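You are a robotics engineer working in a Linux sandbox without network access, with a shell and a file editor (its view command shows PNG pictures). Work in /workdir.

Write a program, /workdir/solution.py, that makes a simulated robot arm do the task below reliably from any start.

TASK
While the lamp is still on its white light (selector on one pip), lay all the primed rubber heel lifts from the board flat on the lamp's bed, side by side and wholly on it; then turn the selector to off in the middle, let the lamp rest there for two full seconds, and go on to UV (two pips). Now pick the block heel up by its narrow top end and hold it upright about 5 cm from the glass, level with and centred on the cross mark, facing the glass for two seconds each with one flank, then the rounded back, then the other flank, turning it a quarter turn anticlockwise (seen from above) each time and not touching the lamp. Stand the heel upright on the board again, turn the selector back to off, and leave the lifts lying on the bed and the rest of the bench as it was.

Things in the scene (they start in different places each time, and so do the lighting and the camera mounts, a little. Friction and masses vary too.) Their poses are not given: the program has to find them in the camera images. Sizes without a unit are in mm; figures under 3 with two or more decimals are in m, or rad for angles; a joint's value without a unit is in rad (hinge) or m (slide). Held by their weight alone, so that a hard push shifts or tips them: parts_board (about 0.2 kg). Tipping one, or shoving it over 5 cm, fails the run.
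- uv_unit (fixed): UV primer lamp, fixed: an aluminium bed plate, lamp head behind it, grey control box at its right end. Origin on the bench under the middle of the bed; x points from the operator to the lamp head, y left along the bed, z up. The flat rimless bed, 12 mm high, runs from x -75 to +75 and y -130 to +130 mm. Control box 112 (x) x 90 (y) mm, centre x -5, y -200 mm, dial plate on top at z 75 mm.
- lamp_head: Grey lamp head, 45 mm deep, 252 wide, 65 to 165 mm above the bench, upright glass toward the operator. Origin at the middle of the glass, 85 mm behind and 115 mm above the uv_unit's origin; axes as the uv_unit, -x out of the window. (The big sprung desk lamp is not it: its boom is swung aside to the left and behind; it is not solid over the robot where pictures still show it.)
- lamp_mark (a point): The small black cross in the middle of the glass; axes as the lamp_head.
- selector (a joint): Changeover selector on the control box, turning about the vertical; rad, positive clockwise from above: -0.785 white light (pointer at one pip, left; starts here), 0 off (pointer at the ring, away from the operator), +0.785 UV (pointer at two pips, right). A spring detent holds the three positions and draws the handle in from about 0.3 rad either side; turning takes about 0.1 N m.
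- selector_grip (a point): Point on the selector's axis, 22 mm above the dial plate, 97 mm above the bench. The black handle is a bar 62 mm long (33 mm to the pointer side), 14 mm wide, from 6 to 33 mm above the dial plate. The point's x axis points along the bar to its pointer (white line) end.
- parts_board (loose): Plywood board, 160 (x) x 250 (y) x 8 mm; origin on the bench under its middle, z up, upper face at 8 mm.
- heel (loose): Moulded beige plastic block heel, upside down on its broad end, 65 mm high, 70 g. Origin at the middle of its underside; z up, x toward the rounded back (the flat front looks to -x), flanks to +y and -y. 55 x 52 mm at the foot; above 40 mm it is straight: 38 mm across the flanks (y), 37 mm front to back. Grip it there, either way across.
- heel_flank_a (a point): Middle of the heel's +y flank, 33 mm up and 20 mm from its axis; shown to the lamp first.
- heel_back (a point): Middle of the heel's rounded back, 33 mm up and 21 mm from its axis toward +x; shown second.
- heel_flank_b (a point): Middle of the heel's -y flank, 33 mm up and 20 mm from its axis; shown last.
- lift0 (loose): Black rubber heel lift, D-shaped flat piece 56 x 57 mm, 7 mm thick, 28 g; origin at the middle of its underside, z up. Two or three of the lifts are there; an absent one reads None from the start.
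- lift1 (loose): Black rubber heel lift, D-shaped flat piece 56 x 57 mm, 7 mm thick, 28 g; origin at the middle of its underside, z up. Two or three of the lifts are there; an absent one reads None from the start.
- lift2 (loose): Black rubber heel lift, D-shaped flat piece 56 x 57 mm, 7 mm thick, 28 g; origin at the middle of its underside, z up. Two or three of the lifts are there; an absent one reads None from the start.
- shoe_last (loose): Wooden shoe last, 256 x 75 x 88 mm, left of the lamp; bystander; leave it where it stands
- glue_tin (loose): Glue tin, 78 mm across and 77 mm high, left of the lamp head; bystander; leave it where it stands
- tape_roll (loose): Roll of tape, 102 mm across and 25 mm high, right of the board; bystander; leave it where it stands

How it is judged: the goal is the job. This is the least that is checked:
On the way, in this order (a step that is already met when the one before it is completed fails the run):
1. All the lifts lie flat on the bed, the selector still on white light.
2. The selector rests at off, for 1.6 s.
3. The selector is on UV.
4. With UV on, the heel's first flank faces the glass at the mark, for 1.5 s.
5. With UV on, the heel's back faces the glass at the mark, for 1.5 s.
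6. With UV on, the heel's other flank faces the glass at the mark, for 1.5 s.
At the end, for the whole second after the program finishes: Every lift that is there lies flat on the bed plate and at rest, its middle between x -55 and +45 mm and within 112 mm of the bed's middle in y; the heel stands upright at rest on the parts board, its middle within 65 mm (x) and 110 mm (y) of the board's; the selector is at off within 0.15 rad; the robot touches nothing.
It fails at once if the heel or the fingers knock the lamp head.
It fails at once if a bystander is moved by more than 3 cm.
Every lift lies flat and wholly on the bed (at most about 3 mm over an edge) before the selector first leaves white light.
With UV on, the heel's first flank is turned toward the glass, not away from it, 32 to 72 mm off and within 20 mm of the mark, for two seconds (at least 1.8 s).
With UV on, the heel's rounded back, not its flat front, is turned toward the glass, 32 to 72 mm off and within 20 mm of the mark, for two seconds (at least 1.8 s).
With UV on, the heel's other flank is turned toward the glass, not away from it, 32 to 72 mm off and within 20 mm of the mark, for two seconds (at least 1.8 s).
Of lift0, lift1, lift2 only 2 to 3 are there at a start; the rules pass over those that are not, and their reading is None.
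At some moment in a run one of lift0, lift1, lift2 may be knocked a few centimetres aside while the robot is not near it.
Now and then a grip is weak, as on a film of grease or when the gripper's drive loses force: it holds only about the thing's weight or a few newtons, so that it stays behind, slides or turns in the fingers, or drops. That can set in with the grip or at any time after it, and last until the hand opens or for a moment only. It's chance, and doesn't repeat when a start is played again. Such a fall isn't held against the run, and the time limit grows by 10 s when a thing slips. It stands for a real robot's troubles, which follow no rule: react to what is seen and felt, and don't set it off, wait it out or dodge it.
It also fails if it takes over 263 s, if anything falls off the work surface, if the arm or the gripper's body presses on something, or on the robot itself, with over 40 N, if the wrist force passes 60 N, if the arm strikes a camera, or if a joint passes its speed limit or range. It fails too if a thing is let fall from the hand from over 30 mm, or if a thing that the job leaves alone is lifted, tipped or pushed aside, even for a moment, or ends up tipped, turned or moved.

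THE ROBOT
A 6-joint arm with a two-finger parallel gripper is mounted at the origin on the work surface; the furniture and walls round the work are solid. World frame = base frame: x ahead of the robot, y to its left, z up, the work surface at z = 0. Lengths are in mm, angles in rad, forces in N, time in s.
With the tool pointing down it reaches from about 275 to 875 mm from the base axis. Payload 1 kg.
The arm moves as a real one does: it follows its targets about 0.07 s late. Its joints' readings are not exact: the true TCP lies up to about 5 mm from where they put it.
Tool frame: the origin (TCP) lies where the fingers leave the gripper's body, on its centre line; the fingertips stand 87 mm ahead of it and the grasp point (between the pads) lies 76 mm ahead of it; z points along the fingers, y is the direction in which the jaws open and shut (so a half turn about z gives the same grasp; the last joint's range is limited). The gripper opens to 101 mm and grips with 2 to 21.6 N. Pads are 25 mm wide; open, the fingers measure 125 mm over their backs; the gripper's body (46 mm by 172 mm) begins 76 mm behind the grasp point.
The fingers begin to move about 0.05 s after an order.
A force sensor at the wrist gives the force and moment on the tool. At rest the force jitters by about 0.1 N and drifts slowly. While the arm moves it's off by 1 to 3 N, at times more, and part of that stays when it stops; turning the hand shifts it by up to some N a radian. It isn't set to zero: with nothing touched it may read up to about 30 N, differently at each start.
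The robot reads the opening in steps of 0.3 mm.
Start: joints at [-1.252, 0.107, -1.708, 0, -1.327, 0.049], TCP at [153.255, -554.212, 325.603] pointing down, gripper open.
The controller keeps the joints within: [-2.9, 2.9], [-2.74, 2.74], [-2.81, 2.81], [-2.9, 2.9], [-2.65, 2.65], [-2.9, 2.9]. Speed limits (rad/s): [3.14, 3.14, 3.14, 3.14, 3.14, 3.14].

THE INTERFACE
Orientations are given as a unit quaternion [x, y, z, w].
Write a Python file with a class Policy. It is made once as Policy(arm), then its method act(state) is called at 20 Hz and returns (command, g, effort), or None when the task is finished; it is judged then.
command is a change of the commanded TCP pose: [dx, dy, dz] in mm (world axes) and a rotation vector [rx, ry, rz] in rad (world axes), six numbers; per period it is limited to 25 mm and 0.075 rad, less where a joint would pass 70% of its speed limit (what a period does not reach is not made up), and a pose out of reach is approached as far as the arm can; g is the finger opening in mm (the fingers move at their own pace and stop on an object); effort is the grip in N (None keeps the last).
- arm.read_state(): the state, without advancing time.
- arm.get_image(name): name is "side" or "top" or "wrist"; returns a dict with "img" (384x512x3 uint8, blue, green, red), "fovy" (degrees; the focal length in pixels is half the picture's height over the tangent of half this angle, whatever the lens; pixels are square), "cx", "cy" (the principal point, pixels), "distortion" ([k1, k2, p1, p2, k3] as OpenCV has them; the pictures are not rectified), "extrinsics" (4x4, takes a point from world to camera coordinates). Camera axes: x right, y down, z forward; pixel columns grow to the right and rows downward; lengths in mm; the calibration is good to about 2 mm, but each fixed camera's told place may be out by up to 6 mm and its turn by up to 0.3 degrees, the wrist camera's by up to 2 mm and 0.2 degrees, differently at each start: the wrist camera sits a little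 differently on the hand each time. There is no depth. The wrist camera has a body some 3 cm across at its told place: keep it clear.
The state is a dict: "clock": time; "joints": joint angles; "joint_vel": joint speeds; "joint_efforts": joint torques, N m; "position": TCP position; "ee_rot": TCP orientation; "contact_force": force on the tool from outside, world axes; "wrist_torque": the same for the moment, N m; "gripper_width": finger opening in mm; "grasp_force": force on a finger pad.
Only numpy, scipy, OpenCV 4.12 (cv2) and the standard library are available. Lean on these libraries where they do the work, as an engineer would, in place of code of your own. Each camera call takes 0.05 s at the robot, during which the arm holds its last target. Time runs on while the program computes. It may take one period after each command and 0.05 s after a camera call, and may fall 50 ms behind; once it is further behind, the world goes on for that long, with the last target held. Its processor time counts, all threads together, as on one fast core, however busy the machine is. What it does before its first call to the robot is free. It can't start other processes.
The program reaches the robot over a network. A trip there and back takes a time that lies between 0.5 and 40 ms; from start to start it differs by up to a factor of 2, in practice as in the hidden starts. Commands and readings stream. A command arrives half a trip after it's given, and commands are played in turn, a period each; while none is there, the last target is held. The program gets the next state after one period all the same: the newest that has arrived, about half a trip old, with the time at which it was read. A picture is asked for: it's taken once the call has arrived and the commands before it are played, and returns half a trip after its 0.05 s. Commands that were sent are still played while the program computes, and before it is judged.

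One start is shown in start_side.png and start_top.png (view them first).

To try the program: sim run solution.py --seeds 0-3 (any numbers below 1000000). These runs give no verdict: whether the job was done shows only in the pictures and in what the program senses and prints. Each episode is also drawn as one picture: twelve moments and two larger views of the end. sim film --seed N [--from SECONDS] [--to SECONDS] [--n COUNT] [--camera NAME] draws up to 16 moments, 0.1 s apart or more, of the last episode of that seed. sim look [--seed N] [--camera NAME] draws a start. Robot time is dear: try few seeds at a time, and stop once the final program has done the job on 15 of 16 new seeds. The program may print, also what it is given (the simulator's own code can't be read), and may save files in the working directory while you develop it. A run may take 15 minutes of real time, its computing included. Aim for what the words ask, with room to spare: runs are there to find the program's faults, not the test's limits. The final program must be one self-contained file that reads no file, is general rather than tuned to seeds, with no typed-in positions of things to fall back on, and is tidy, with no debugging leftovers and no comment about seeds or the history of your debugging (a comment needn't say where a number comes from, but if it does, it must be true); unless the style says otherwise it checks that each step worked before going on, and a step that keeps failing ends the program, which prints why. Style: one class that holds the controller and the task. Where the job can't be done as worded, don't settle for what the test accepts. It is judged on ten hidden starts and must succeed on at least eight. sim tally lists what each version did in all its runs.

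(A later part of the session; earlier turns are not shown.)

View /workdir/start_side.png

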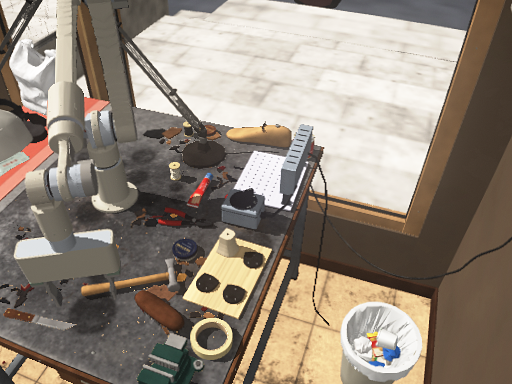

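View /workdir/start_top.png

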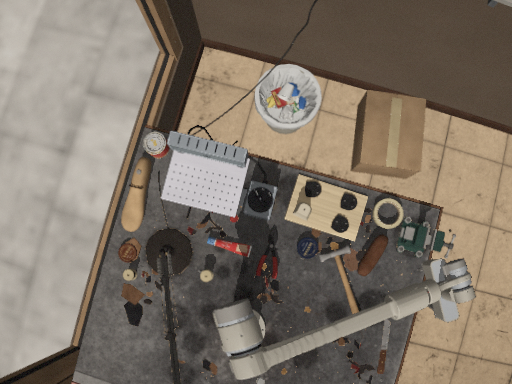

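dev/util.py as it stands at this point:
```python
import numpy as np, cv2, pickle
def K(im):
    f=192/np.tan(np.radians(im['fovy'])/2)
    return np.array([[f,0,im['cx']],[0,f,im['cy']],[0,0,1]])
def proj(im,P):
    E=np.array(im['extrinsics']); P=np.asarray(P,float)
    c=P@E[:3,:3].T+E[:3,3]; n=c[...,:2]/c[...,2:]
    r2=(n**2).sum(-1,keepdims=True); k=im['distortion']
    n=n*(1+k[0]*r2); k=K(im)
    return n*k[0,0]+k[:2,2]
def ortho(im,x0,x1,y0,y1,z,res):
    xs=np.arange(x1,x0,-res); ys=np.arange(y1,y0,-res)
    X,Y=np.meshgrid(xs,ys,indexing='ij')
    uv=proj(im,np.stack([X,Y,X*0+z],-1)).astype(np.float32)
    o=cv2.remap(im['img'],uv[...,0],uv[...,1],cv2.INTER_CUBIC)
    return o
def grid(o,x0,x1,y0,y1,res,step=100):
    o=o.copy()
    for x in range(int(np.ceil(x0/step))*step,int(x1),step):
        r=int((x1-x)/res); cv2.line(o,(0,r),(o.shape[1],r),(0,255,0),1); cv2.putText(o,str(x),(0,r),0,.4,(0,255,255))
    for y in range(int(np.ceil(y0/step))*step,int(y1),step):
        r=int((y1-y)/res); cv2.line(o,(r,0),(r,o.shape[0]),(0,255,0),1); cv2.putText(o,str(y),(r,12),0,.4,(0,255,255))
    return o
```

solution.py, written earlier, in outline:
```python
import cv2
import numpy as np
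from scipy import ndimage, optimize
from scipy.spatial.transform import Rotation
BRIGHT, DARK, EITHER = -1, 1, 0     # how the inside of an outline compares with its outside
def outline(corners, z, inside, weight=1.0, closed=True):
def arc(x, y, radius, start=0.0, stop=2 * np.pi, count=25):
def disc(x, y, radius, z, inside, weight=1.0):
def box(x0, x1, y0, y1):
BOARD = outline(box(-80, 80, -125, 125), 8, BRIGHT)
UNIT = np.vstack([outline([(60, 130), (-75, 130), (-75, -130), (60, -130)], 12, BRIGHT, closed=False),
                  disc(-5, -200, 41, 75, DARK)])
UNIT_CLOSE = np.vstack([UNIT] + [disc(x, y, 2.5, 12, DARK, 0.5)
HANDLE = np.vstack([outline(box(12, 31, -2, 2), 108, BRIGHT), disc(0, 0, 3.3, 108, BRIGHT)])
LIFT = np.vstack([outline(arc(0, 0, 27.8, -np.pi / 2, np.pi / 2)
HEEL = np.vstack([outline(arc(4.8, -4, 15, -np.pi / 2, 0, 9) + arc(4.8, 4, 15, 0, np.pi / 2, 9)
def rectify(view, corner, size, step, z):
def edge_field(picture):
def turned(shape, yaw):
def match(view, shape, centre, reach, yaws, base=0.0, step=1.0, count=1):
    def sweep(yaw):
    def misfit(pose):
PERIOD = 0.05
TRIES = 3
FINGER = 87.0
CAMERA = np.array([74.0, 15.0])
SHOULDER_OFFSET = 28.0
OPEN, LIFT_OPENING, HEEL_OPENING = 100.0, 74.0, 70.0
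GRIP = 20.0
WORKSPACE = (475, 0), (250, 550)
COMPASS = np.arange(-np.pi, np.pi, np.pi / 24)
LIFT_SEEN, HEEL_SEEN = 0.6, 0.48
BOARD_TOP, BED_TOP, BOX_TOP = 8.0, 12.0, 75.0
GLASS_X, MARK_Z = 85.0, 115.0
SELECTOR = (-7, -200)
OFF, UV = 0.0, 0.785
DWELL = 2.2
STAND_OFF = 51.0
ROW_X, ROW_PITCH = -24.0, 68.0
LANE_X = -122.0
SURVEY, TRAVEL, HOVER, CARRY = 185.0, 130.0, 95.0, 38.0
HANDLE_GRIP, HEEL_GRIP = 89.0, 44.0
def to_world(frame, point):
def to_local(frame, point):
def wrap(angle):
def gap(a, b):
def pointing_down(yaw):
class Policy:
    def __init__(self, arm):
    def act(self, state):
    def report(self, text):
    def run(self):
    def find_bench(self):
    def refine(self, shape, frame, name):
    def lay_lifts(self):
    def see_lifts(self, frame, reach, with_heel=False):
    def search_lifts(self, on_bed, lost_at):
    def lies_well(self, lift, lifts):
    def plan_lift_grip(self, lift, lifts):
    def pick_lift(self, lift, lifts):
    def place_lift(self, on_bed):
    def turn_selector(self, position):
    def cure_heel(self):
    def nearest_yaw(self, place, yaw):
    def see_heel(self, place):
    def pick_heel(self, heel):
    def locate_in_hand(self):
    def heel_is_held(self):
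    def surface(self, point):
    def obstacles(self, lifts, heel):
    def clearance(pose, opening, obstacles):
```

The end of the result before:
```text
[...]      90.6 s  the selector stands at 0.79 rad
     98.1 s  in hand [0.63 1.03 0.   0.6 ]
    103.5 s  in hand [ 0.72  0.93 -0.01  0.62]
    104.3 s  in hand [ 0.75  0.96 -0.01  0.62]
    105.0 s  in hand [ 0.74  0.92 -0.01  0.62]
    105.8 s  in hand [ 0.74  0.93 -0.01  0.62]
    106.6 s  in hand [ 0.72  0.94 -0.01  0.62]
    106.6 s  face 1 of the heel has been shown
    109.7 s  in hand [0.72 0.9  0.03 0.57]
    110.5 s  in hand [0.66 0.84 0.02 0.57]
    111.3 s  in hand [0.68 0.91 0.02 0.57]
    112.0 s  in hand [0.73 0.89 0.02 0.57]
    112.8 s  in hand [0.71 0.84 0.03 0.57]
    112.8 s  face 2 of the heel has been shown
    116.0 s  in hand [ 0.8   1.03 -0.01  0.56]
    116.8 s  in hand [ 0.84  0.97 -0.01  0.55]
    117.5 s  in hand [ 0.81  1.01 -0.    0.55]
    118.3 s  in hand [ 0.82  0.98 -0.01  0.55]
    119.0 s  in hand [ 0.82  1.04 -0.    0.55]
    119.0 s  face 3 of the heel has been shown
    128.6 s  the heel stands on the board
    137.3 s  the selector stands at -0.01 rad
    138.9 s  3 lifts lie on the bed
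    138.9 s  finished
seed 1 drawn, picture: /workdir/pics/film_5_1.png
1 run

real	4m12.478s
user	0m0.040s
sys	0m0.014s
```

View /workdir/pics/film_5_1.png

```bash
cd /workdir/dev; cat > show.py <<'E'
import sys,pickle,numpy as np,cv2
from util import proj
sys.path.insert(0,'/workdir'); import solution as S
np.set_printoptions(precision=2,suppress=True,linewidth=200)
L=pickle.load(open(f'/workdir/dev/logs/{sys.argv[1]}.pkl','rb'))
t0,t1=(float(sys.argv[2]),float(sys.argv[3])) if len(sys.argv)>2 else (0,999)
ims=[];last=None
for i,(n,t,v) in enumerate(L['views']):
    if not t0<=t<=t1: continue
    im=v['img'].copy()
    ms=[m for m in L['matches'] if m[0]==i]
    for _,name,a,k,r in ms:
        print(i,round(t,1),name,*r)
        sh=getattr(S,name,None); base=a[3] if len(a)>3 else k.get('base',0)
        if sh is None: continue
        for f in r:
            if f[3]<.45: continue
            P=np.c_[S.turned(sh,f[2])[0]+f[:2],sh[:,2]+base]
            for u in proj(v,P)[::2]: cv2.circle(im,tuple(np.rint(u).astype(int)),0,(0,0,255),-1)
    cv2.putText(im,f'{i} {t:.1f}',(5,375),0,.6,(0,255,0),2)
    if last is None or t-last>1.2 or len(sys.argv)>4: ims.append(im)
    last=t
W=4 if len(ims)>9 else 3
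while len(ims)%W: ims.append(ims[0]*0)
cv2.imwrite('/tmp/v.png',np.vstack([np.hstack(ims[i:i+W]) for i in range(0,len(ims),W)]))
E
cat > st.py <<'E'
import sys,pickle,numpy as np
np.set_printoptions(precision=2,suppress=True,linewidth=200)
L=pickle.load(open(f'/workdir/dev/logs/{sys.argv[1]}.pkl','rb'))
for s in [s for s in L['states'] if float(sys.argv[2])<=s['clock']<=float(sys.argv[3])][::int(sys.argv[4]) if len(sys.argv)>4 else 1]:
    print(f"{s['clock']:.2f}",s['pose'],s['position']-[0,0,87],s['contact_force'],s['wrist_torque'],s['g'],round(s['gripper_width'],1),round(s['grasp_force'],1))
E
python3 show.py 192332; python3 st.py 192332 14 24 2
```

View /tmp/v.png

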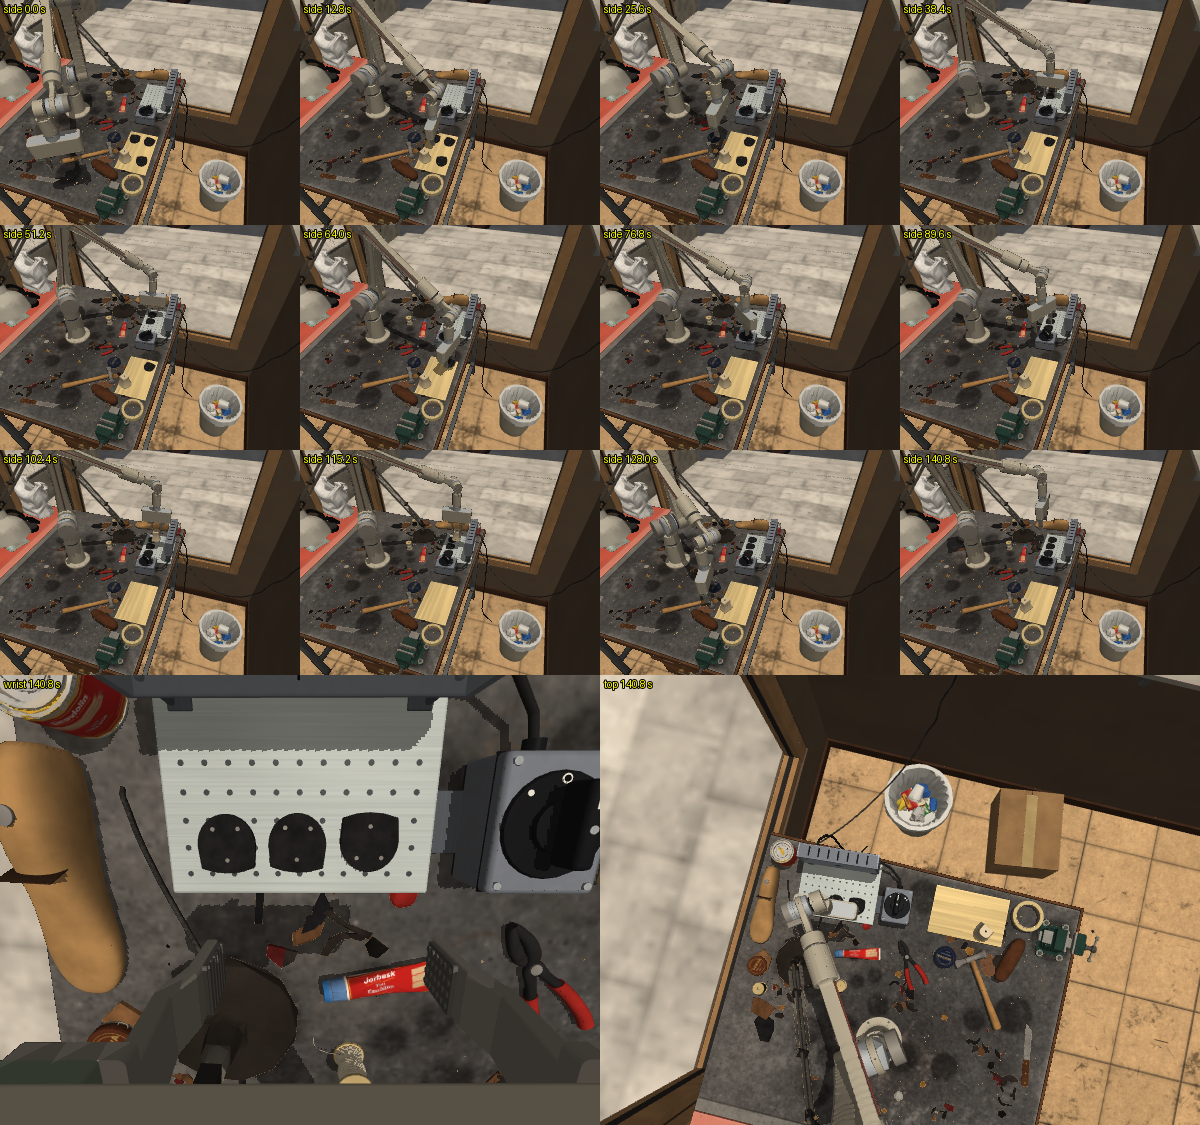

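```text
0 0.0 UNIT [464.96 137.48  -0.18   0.86]
0 0.0 BOARD [ 393.43 -294.32   -0.23    0.89]
1 4.9 UNIT_CLOSE [470.22 127.54  -0.17   0.78]
2 7.4 BOARD [ 393.55 -304.68   -0.23    0.83]
3 8.1 HEEL [ 336.66 -353.47   -0.74    0.63]
3 8.1 LIFT [ 450.48 -243.2    -2.04    0.9 ] [ 419.72 -366.88   -1.57    0.86] [ 372.45 -226.01   -1.73    0.91] [ 285.95 -305.23    0.48    0.41]
4 10.2 LIFT [ 374.23 -225.33   -1.74    0.86]
5 23.1 LIFT [457.95 200.61  -0.16   0.89] [400.96 -26.74  -1.81   0.41] [463.89 -37.58  -2.86   0.39] [355.03 131.95  -1.82   0.34]
6 25.7 HEEL [ 336.66 -353.44   -0.74    0.63]
6 25.7 LIFT [ 450.44 -243.21   -2.04    0.9 ] [ 419.7  -366.79   -1.57    0.86] [ 285.84 -305.22    0.46    0.42] [ 497.89 -414.1    -1.81    0.41]
7 27.8 LIFT [ 420.11 -367.67   -1.57    0.86]
8 41.7 LIFT [447.01 134.06  -0.21   0.89] [431.25 240.27  -0.18   0.82] [400.64 -26.9   -1.82   0.42] [463.71 -37.44  -2.85   0.39]
9 44.3 LIFT [430.55 239.36  -0.2    0.83]
10 54.8 LIFT [446.96 133.98  -0.21   0.89] [458.03 201.    -0.16   0.89] [400.58 -26.85  -1.82   0.43] [463.72 -37.4   -2.85   0.39]
11 57.4 HEEL [ 336.68 -353.47   -0.74    0.63]
11 57.4 LIFT [ 450.45 -243.19   -2.04    0.9 ] [ 285.37 -303.7     0.36    0.4 ] [ 497.63 -415.74   -1.8     0.41] [ 267.26 -219.9     1.15    0.4 ]
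12 59.5 LIFT [ 453.85 -243.51   -2.04    0.88]
13 72.3 LIFT [447.01 134.01  -0.21   0.89] [435.82  65.66   2.97   0.88] [457.96 200.98  -0.16   0.89] [400.32 -26.81  -1.82   0.41]
14 73.9 HANDLE [428.41 -67.34   0.61   0.84]
15 80.7 HANDLE [428.23 -67.45  -0.17   0.82]
16 83.8 HANDLE [428.21 -67.44  -0.17   0.82]
17 90.6 HANDLE [428.36 -67.47  -0.96   0.86]
18 92.5 HEEL [ 336.58 -351.39   -2.35    0.59]
19 96.9 HEEL [ 337.78 -352.72   -2.36    0.6 ]
20 98.0 HEEL [ 337.32 -352.33   -2.35    0.6 ]
21 103.4 HEEL [485.41 124.4   -1.75   0.62]
22 104.1 HEEL [485.43 124.37  -1.75   0.62]
23 104.9 HEEL [485.4  124.38  -1.76   0.62]
24 105.7 HEEL [485.41 124.38  -1.75   0.62]
25 106.5 HEEL [485.42 124.39  -1.75   0.62]
26 109.6 HEEL [485.54 126.    -0.15   0.57]
27 110.4 HEEL [485.47 125.95  -0.15   0.57]
28 111.2 HEEL [485.5  126.01  -0.15   0.57]
29 111.9 HEEL [485.55 125.98  -0.15   0.57]
30 112.7 HEEL [485.53 125.94  -0.15   0.57]
31 115.9 HEEL [483.85 126.26   1.39   0.56]
32 116.6 HEEL [483.88 126.29   1.39   0.55]
33 117.4 HEEL [483.75 126.24   1.39   0.55]
34 118.2 HEEL [483.79 126.24   1.39   0.55]
35 118.9 HEEL [483.73 126.25   1.39   0.55]
36 128.6 HEEL [ 338.74 -347.58    2.49    0.59]
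37 130.5 HANDLE [428.36 -67.49  -0.96   0.85]
38 137.3 HANDLE [428.32 -67.55  -0.17   0.82]
39 138.9 LIFT [447.02 133.99  -0.21   0.89] [435.76  65.66   2.97   0.88] [457.98 201.03  -0.16   0.89] [400.7  -26.74  -1.82   0.42]
14.00 [ 374.23 -225.33   23.35   -0.17] [ 375.15 -225.27   22.78] [ 1.13 -3.38 -2.03] [ 0.01  0.02 -0.04] 0 55.1 19.9
14.10 [ 374.23 -225.33   23.36   -0.17] [ 374.92 -225.15   23.53] [ 0.86 -3.02 -2.13] [ 0.01  0.03 -0.04] 0 55.1 19.9
14.20 [ 374.23 -225.33   23.73   -0.17] [ 374.69 -225.04   23.35] [ 1.08 -3.08 -2.35] [ 0.01  0.03 -0.04] 0 55.1 19.9
14.30 [ 374.23 -225.33   26.88   -0.17] [ 374.83 -225.1    23.55] [ 1.26 -3.24 -2.33] [ 0.01  0.01 -0.05] 0 55.1 19.9
14.40 [ 374.23 -225.33   32.94   -0.17] [ 373.95 -224.64   25.  ] [ 0.84 -2.97 -2.51] [ 0.02  0.03 -0.04] 0 55.1 19.9
14.50 [ 374.23 -225.33   37.11   -0.17] [ 374.26 -224.82   30.82] [ 0.38 -2.22 -3.51] [ 0.02  0.04 -0.05] 0 55.1 19.9
14.60 [ 374.23 -225.33   38.     -0.17] [ 375.68 -225.55   37.23] [ 1.53 -2.91 -2.16] [ 0.01  0.01 -0.04] 0 55.1 19.9
14.70 [ 374.23 -225.33   38.     -0.17] [ 375.5  -225.43   38.78] [ 1.48 -3.17 -2.19] [ 0.02  0.01 -0.04] 0 55.1 19.9
14.80 [ 372.79 -223.61   38.     -0.16] [ 374.91 -225.13   38.27] [ 0.89 -3.09 -2.67] [ 0.01  0.04 -0.04] 0 55.1 19.9
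14.90 [ 367.   -216.73   38.     -0.14] [ 375.02 -225.05   38.93] [ 1.67 -4.1  -2.21] [-0.04 -0.01 -0.03] 0 55.1 19.9
15.00 [ 356.88 -204.7    38.     -0.09] [ 370.26 -219.59   38.64] [ 2.24 -4.59 -1.38] [-0.04 -0.02 -0.05] 0 55.1 19.9
15.10 [ 345.3  -190.95   38.     -0.03] [ 360.3  -208.03   38.35] [ 0.74 -4.32 -2.01] [-0.01 -0.   -0.04] 0 55.1 19.9
15.20 [ 333.73 -177.2    38.      0.03] [ 348.62 -194.22   38.44] [ 0.43 -4.03 -3.82] [ 0.02  0.03 -0.05] 0 55.1 19.9
15.30 [ 322.16 -163.45   38.      0.08] [ 337.05 -180.4    38.65] [ 0.51 -2.19 -3.18] [ 0.    0.02 -0.05] 0 55.1 19.9
15.40 [ 311.26 -149.52   38.      0.14] [ 325.54 -166.64   38.85] [ 1.76 -3.39 -1.61] [ 0.01  0.03 -0.04] 0 55.1 19.9
15.50 [ 304.3  -134.52   38.      0.2 ] [ 314.26 -152.74   38.94] [ 1.11 -2.88 -2.53] [-0.    0.05 -0.05] 0 55.1 19.9
15.60 [ 303.63 -117.83   38.      0.25] [ 305.79 -137.97   38.84] [-0.43 -3.38 -2.58] [-0.01  0.08 -0.05] 0 55.1 19.9
15.70 [ 306.35 -100.22   38.      0.31] [ 303.49 -121.77   38.83] [-0.12 -4.1  -3.66] [-0.01  0.06 -0.05] 0 55.1 19.9
15.80 [309.46 -82.51  38.     0.37] [ 305.98 -104.51   39.13] [ 0.99 -2.95 -3.54] [-0.01  0.03 -0.05] 0 55.1 19.9
15.90 [312.57 -64.8   38.     0.42] [309.3  -86.81  39.24] [ 0.98 -3.12 -3.52] [-0.    0.03 -0.05] 0 55.1 19.9
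16.00 [315.68 -47.09  38.     0.48] [312.39 -69.06  39.18] [ 1.51 -4.13 -1.86] [-0.    0.02 -0.06] 0 55.1 19.9
16.10 [318.79 -29.38  38.     0.54] [315.52 -51.34  39.18] [-0.5  -3.76 -3.23] [-0.    0.03 -0.05] 0 55.1 19.9
16.20 [321.91 -11.67  38.     0.59] [317.99 -33.59  38.95] [-0.43 -2.18 -2.15] [ 0.    0.03 -0.05] 0 55.1 19.9
16.30 [325.02   6.04  38.     0.65] [320.37 -15.95  38.4 ] [ 0.59 -1.62 -2.17] [-0.    0.04 -0.06] 0 55.1 19.9
16.40 [328.48  23.59  38.     0.71] [323.73   1.7   38.58] [ 0.69 -2.1  -1.98] [-0.01  0.02 -0.04] 0 55.1 19.9
16.50 [334.12  40.16  38.     0.76] [326.88  19.25  38.51] [-0.05 -3.15 -2.7 ] [-0.02  0.05 -0.06] 0 55.1 19.9
16.60 [343.26  55.14  38.     0.82] [331.59  36.05  38.4 ] [ 0.02 -2.67 -2.99] [-0.01  0.04 -0.05] 0 55.1 19.9
16.70 [354.31  69.25  38.     0.87] [339.79  51.37  38.37] [ 0.6  -2.29 -2.58] [-0.01  0.04 -0.05] 0 55.1 19.9
16.80 [365.58  83.27  38.     0.93] [350.65  65.63  38.42] [ 0.54 -2.39 -2.41] [-0.01  0.02 -0.04] 0 55.1 19.9
16.90 [376.85  97.29  38.     0.99] [361.99  79.58  38.35] [ 1.18 -3.06 -2.54] [-0.03  0.02 -0.04] 0 55.1 19.9
17.00 [388.12 111.3   38.     1.04] [373.21  93.5   38.18] [ 0.45 -2.61 -1.52] [-0.02  0.02 -0.04] 0 55.1 19.9
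17.10 [399.38 125.32  38.     1.1 ] [384.46 107.45  38.05] [ 0.14 -2.24 -2.57] [-0.03  0.01 -0.03] 0 55.1 19.9
17.20 [410.65 139.33  38.     1.16] [395.68 121.4   37.89] [ 0.05 -2.08 -3.49] [-0.03  0.01 -0.04] 0 55.1 19.9
17.30 [421.92 153.35  38.     1.21] [406.9  135.36  37.71] [ 0.74 -3.16 -2.81] [-0.03  0.02 -0.03] 0 55.1 19.9
17.40 [433.19 167.37  38.     1.27] [418.18 149.35  37.51] [ 0.13 -3.69 -3.42] [-0.03  0.01 -0.02] 0 55.1 19.9
17.50 [444.27 181.15  38.     1.33] [429.46 163.33  37.32] [ 0.54 -2.22 -2.79] [-0.03  0.01 -0.02] 0 55.1 19.9
17.60 [453.19 192.24  38.     1.37] [440.62 177.2   37.07] [-0.58 -2.42 -2.03] [-0.02  0.01 -0.02] 0 55.1 19.9
17.70 [457.5  197.61  38.     1.39] [450.55 189.4   36.96] [ 1.06 -0.89 -2.98] [-0.01 -0.02 -0.01] 0 55.1 19.9
17.80 [458.35 198.66  38.     1.4 ] [456.45 196.54  37.03] [ 0.48 -2.07 -2.48] [ 0.01 -0.03 -0.03] 0 55.1 19.9
17.90 [458.35 198.66  38.     1.4 ] [457.96 198.33  37.22] [ 0.4  -2.24 -2.37] [-0.02  0.   -0.03] 0 55.1 19.9
18.00 [458.35 198.66  36.51   1.4 ] [458.   198.3   37.35] [ 0.04 -2.6  -2.17] [-0.04  0.01 -0.01] 0 55.1 19.9
18.10 [458.35 198.66  31.09   1.4 ] [458.39 198.52  37.08] [ 0.24 -2.7  -1.95] [-0.04  0.01 -0.02] 0 55.1 19.9
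18.20 [458.35 198.66  24.4    1.4 ] [459.62 199.15  33.75] [ 0.57 -2.48 -1.45] [-0.02 -0.   -0.02] 0 55.1 19.9
18.30 [458.35 198.66  21.32   1.4 ] [459.69 199.15  26.61] [ 0.62 -1.98 -2.48] [-0.03 -0.   -0.03] 0 55.1 19.9
18.40 [458.35 198.66  21.     1.4 ] [458.38 198.54  21.  ] [ 0.44 -2.93 -2.94] [-0.04  0.01 -0.02] 0 55.1 19.9
18.50 [458.35 198.66  21.     1.4 ] [458.83 198.77  20.61] [-0.28 -2.52 -1.98] [-0.03  0.   -0.02] 0 55.1 19.9
18.60 [458.35 198.66  21.     1.4 ] [459.2  198.94  20.9 ] [-0.01 -2.42 -2.15] [-0.02 -0.   -0.02] 0 55.1 19.9
18.70 [458.35 198.66  20.5    1.4 ] [458.64 198.69  20.4 ] [ 0.08 -2.82 -2.32] [-0.04  0.02 -0.03] 0 55.1 19.9
18.80 [458.35 198.66  19.5    1.4 ] [459.31 198.99  20.99] [ 0.29 -2.66 -2.16] [-0.03 -0.01 -0.03] 0 55.1 19.9
18.90 [458.35 198.66  18.5    1.4 ] [459.09 198.89  20.18] [ 0.07 -2.94 -2.07] [-0.04  0.01 -0.03] 0 55.1 19.9
19.00 [458.35 198.66  17.5    1.4 ] [459.35 199.03  19.39] [ 0.1  -2.62 -2.41] [-0.03  0.   -0.02] 0 55.1 19.9
19.10 [458.35 198.66  16.5    1.4 ] [459.2  198.94  18.16] [ 0.12 -2.54 -2.42] [-0.03  0.01 -0.02] 0 55.1 19.9
19.20 [458.35 198.66  15.5    1.4 ] [459.03 198.86  16.92] [-0.11 -2.81 -2.19] [-0.03  0.   -0.03] 0 55.1 19.9
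19.30 [458.35 198.66  14.5    1.4 ] [459.03 198.87  15.85] [ 0.13 -2.78 -2.48] [-0.03  0.02 -0.02] 0 55.1 19.9
19.40 [458.35 198.66  13.5    1.4 ] [459.01 198.85  14.79] [ 0.45 -2.9  -2.4 ] [-0.04  0.01 -0.02] 0 55.1 19.9
19.50 [458.35 198.66  12.5    1.4 ] [458.98 198.84  13.75] [ 0.07 -2.56 -2.12] [-0.03  0.01 -0.02] 0 55.1 19.9
19.60 [458.35 198.66  11.5    1.4 ] [458.98 198.84  12.75] [ 0.04 -2.79 -2.07] [-0.03  0.01 -0.03] 0 55.1 19.9
19.70 [458.35 198.66  11.79   1.4 ] [458.99 198.85  11.79] [-0.12 -2.83  0.93] [ 0.04  0.06 -0.03] 0 55.1 20.1
19.80 [458.35 198.66  11.79   1.4 ] [459.09 198.89  11.79] [-0.25 -2.94 -0.56] [-0.04  0.11 -0.01] 0 55.1 20.0
19.90 [458.35 198.66  11.79   1.4 ] [459.1  198.89  11.8 ] [-0.44 -2.74 -0.87] [-0.05  0.11 -0.02] 74.0 55.1 20.0
20.00 [458.35 198.66  11.79   1.4 ] [459.13 198.95  11.69] [-0.04 -2.26 -0.12] [ 0.01  0.09 -0.03] 74.0 56.7 1.3
20.10 [458.35 198.66  11.79   1.4 ] [458.95 199.11  11.75] [-0.21 -2.58 -2.18] [-0.08 -0.   -0.01] 74.0 68.2 0.1
20.20 [458.35 198.66  11.79   1.4 ] [459.28 199.17  11.77] [-0.21 -1.93 -1.21] [-0.02  0.03  0.01] 74.0 73.2 0.0
20.30 [458.35 198.66  15.26   1.4 ] [459.12 199.11  11.71] [-0.52 -2.3  -0.6 ] [ 0.02  0.   -0.  ] 74.0 73.9 1.0
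20.40 [458.35 198.66  26.08   1.4 ] [457.96 198.36  12.63] [-0.14 -2.94 -3.02] [-0.05 -0.   -0.02] 74.0 73.9 0.0
20.50 [458.35 198.66  37.48   1.4 ] [456.62 197.77  20.49] [ 0.15 -2.37 -3.26] [-0.05  0.02 -0.02] 74.0 73.9 0.0
20.60 [458.35 198.66  41.65   1.4 ] [458.65 198.77  35.09] [-0.75 -3.24 -2.11] [-0.02  0.01 -0.03] 74.0 73.9 0.0
20.70 [458.35 198.66  41.79   1.4 ] [460.62 199.63  43.52] [ 0.81 -2.49 -0.65] [-0.02 -0.03 -0.01] 74.0 73.9 0.0
20.80 [458.35 198.66  42.66   1.4 ] [458.86 198.81  42.28] [-0.31 -3.12 -2.55] [-0.04  0.03 -0.03] 100.0 73.9 0.0
20.90 [458.35 198.66  50.51   1.4 ] [459.01 198.91  42.5 ] [ 0.05 -3.26 -2.42] [-0.02 -0.01 -0.02] 100.0 80.8 0.0
21.00 [458.35 198.66  70.57   1.4 ] [457.04 197.83  45.79] [-0.11 -2.1  -3.18] [-0.04  0.02 -0.02] 100.0 94.2 0.0
21.10 [458.27 198.55  97.1    1.39] [455.87 197.3   61.36] [-0.15 -2.68 -3.4 ] [-0.04  0.04 -0.03] 100.0 99.2 0.0
21.20 [457.4  197.34 119.45   1.37] [458.   198.43  89.3 ] [-0.77 -1.66 -3.47] [-0.01 -0.   -0.02] 100.0 99.8 0.0
21.30 [454.96 193.94 131.76   1.3 ] [458.63 198.46 115.46] [ 0.9  -2.48 -1.08] [-0.01 -0.01 -0.01] 100.0 99.8 0.0
21.40 [451.43 189.03 137.08   1.19] [457.03 195.93 131.5 ] [-0.48 -3.36 -0.79] [-0.02 -0.01 -0.03] 100.0 99.8 0.0
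21.50 [447.67 183.79 140.93   1.08] [453.59 191.26 138.05] [-0.18 -2.64 -2.72] [-0.02 -0.01 -0.03] 100.0 99.8 0.0
21.60 [443.9  178.56 144.78   0.97] [449.29 185.77 141.38] [-1.21 -3.45 -2.31] [-0.03  0.03 -0.03] 100.0 99.8 0.0
21.70 [440.14 173.32 148.63   0.86] [445.35 180.39 144.96] [ 0.67 -2.78 -1.28] [-0.02  0.02 -0.03] 100.0 99.8 0.0
21.80 [436.38 168.08 152.48   0.76] [441.66 175.19 148.97] [ 1.01 -2.04 -1.29] [-0.01  0.02 -0.03] 100.0 99.8 0.0
21.90 [432.62 162.85 156.32   0.65] [437.83 169.91 152.81] [-0.78 -3.6  -1.81] [-0.02  0.02 -0.04] 100.0 99.8 0.0
22.00 [428.86 157.61 160.17   0.54] [434.05 164.67 156.73] [ 0.3  -2.71 -2.66] [-0.    0.02 -0.05] 100.0 99.8 0.0
22.10 [425.1  152.37 164.02   0.43] [430.26 159.43 160.65] [ 1.16 -2.01 -1.92] [-0.01  0.03 -0.04] 100.0 99.8 0.0
22.20 [421.33 147.14 167.87   0.32] [426.47 154.18 164.55] [ 1.06 -2.69 -1.73] [-0.01  0.03 -0.05] 100.0 99.8 0.0
22.30 [417.57 141.9  171.72   0.21] [422.68 148.93 168.45] [ 1.75 -2.82 -1.82] [-0.    0.02 -0.05] 100.0 99.8 0.0
22.40 [413.81 136.66 175.57   0.1 ] [418.89 143.68 172.35] [ 0.77 -2.34 -2.11] [-0.    0.03 -0.05] 100.0 99.8 0.0
22.50 [410.06 131.44 179.41  -0.01] [415.1  138.44 176.25] [ 0.03 -3.64 -1.58] [ 0.    0.03 -0.04] 100.0 99.8 0.0
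22.60 [406.83 126.94 182.71  -0.11] [411.31 133.2  180.14] [ 1.5  -2.34 -1.33] [ 0.01  0.03 -0.04] 100.0 99.8 0.0
22.70 [405.03 124.44 184.55  -0.16] [407.89 128.4  183.82] [ 0.6  -4.59 -1.64] [-0.    0.03 -0.05] 100.0 99.8 0.0
22.80 [404.59 123.83 185.    -0.17] [405.72 125.3  186.33] [ 0.57 -3.04 -1.75] [-0.01  0.05 -0.05] 100.0 99.8 0.0
22.90 [404.59 123.83 185.    -0.17] [405.06 124.3  186.94] [ 1.27 -3.14 -1.74] [ 0.    0.03 -0.04] 100.0 99.8 0.0
23.00 [404.59 123.83 185.    -0.17] [404.89 124.12 186.38] [ 0.94 -3.11 -1.83] [ 0.01  0.04 -0.04] 100.0 99.8 0.0
23.10 [404.59 123.83 185.    -0.17] [405.07 124.12 185.95] [ 0.85 -2.89 -2.21] [ 0.01  0.02 -0.04] 100.0 99.8 0.0
23.48 [404.44 122.99 185.    -0.17] [405.09 123.98 184.92] [ 1.06 -3.14 -1.82] [ 0.01  0.02 -0.03] 100.0 99.8 0.0
23.58 [403.07 115.33 185.    -0.17] [405.15 123.69 184.87] [ 0.54 -2.64 -1.84] [ 0.03  0.03 -0.03] 100.0 99.8 0.0
23.68 [399.55  95.65 185.    -0.18] [404.39 118.35 184.71] [ 1.13 -1.75 -2.19] [ 0.08  0.01 -0.04] 100.0 99.8 0.0
23.78 [394.78  69.02 185.    -0.18] [401.33 101.58 184.83] [ 1.44 -3.29 -1.35] [ 0.07  0.01 -0.05] 100.0 99.8 0.0
23.88 [389.84  41.48 185.    -0.18] [396.73  76.11 185.08] [ 1.2  -1.99 -2.43] [ 0.03  0.03 -0.04] 100.0 99.8 0.0
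23.98 [384.91  13.93 185.    -0.19] [391.7   48.32 185.26] [ 2.38 -1.57 -1.45] [ 0.02  0.01 -0.03] 100.0 99.8 0.0
```

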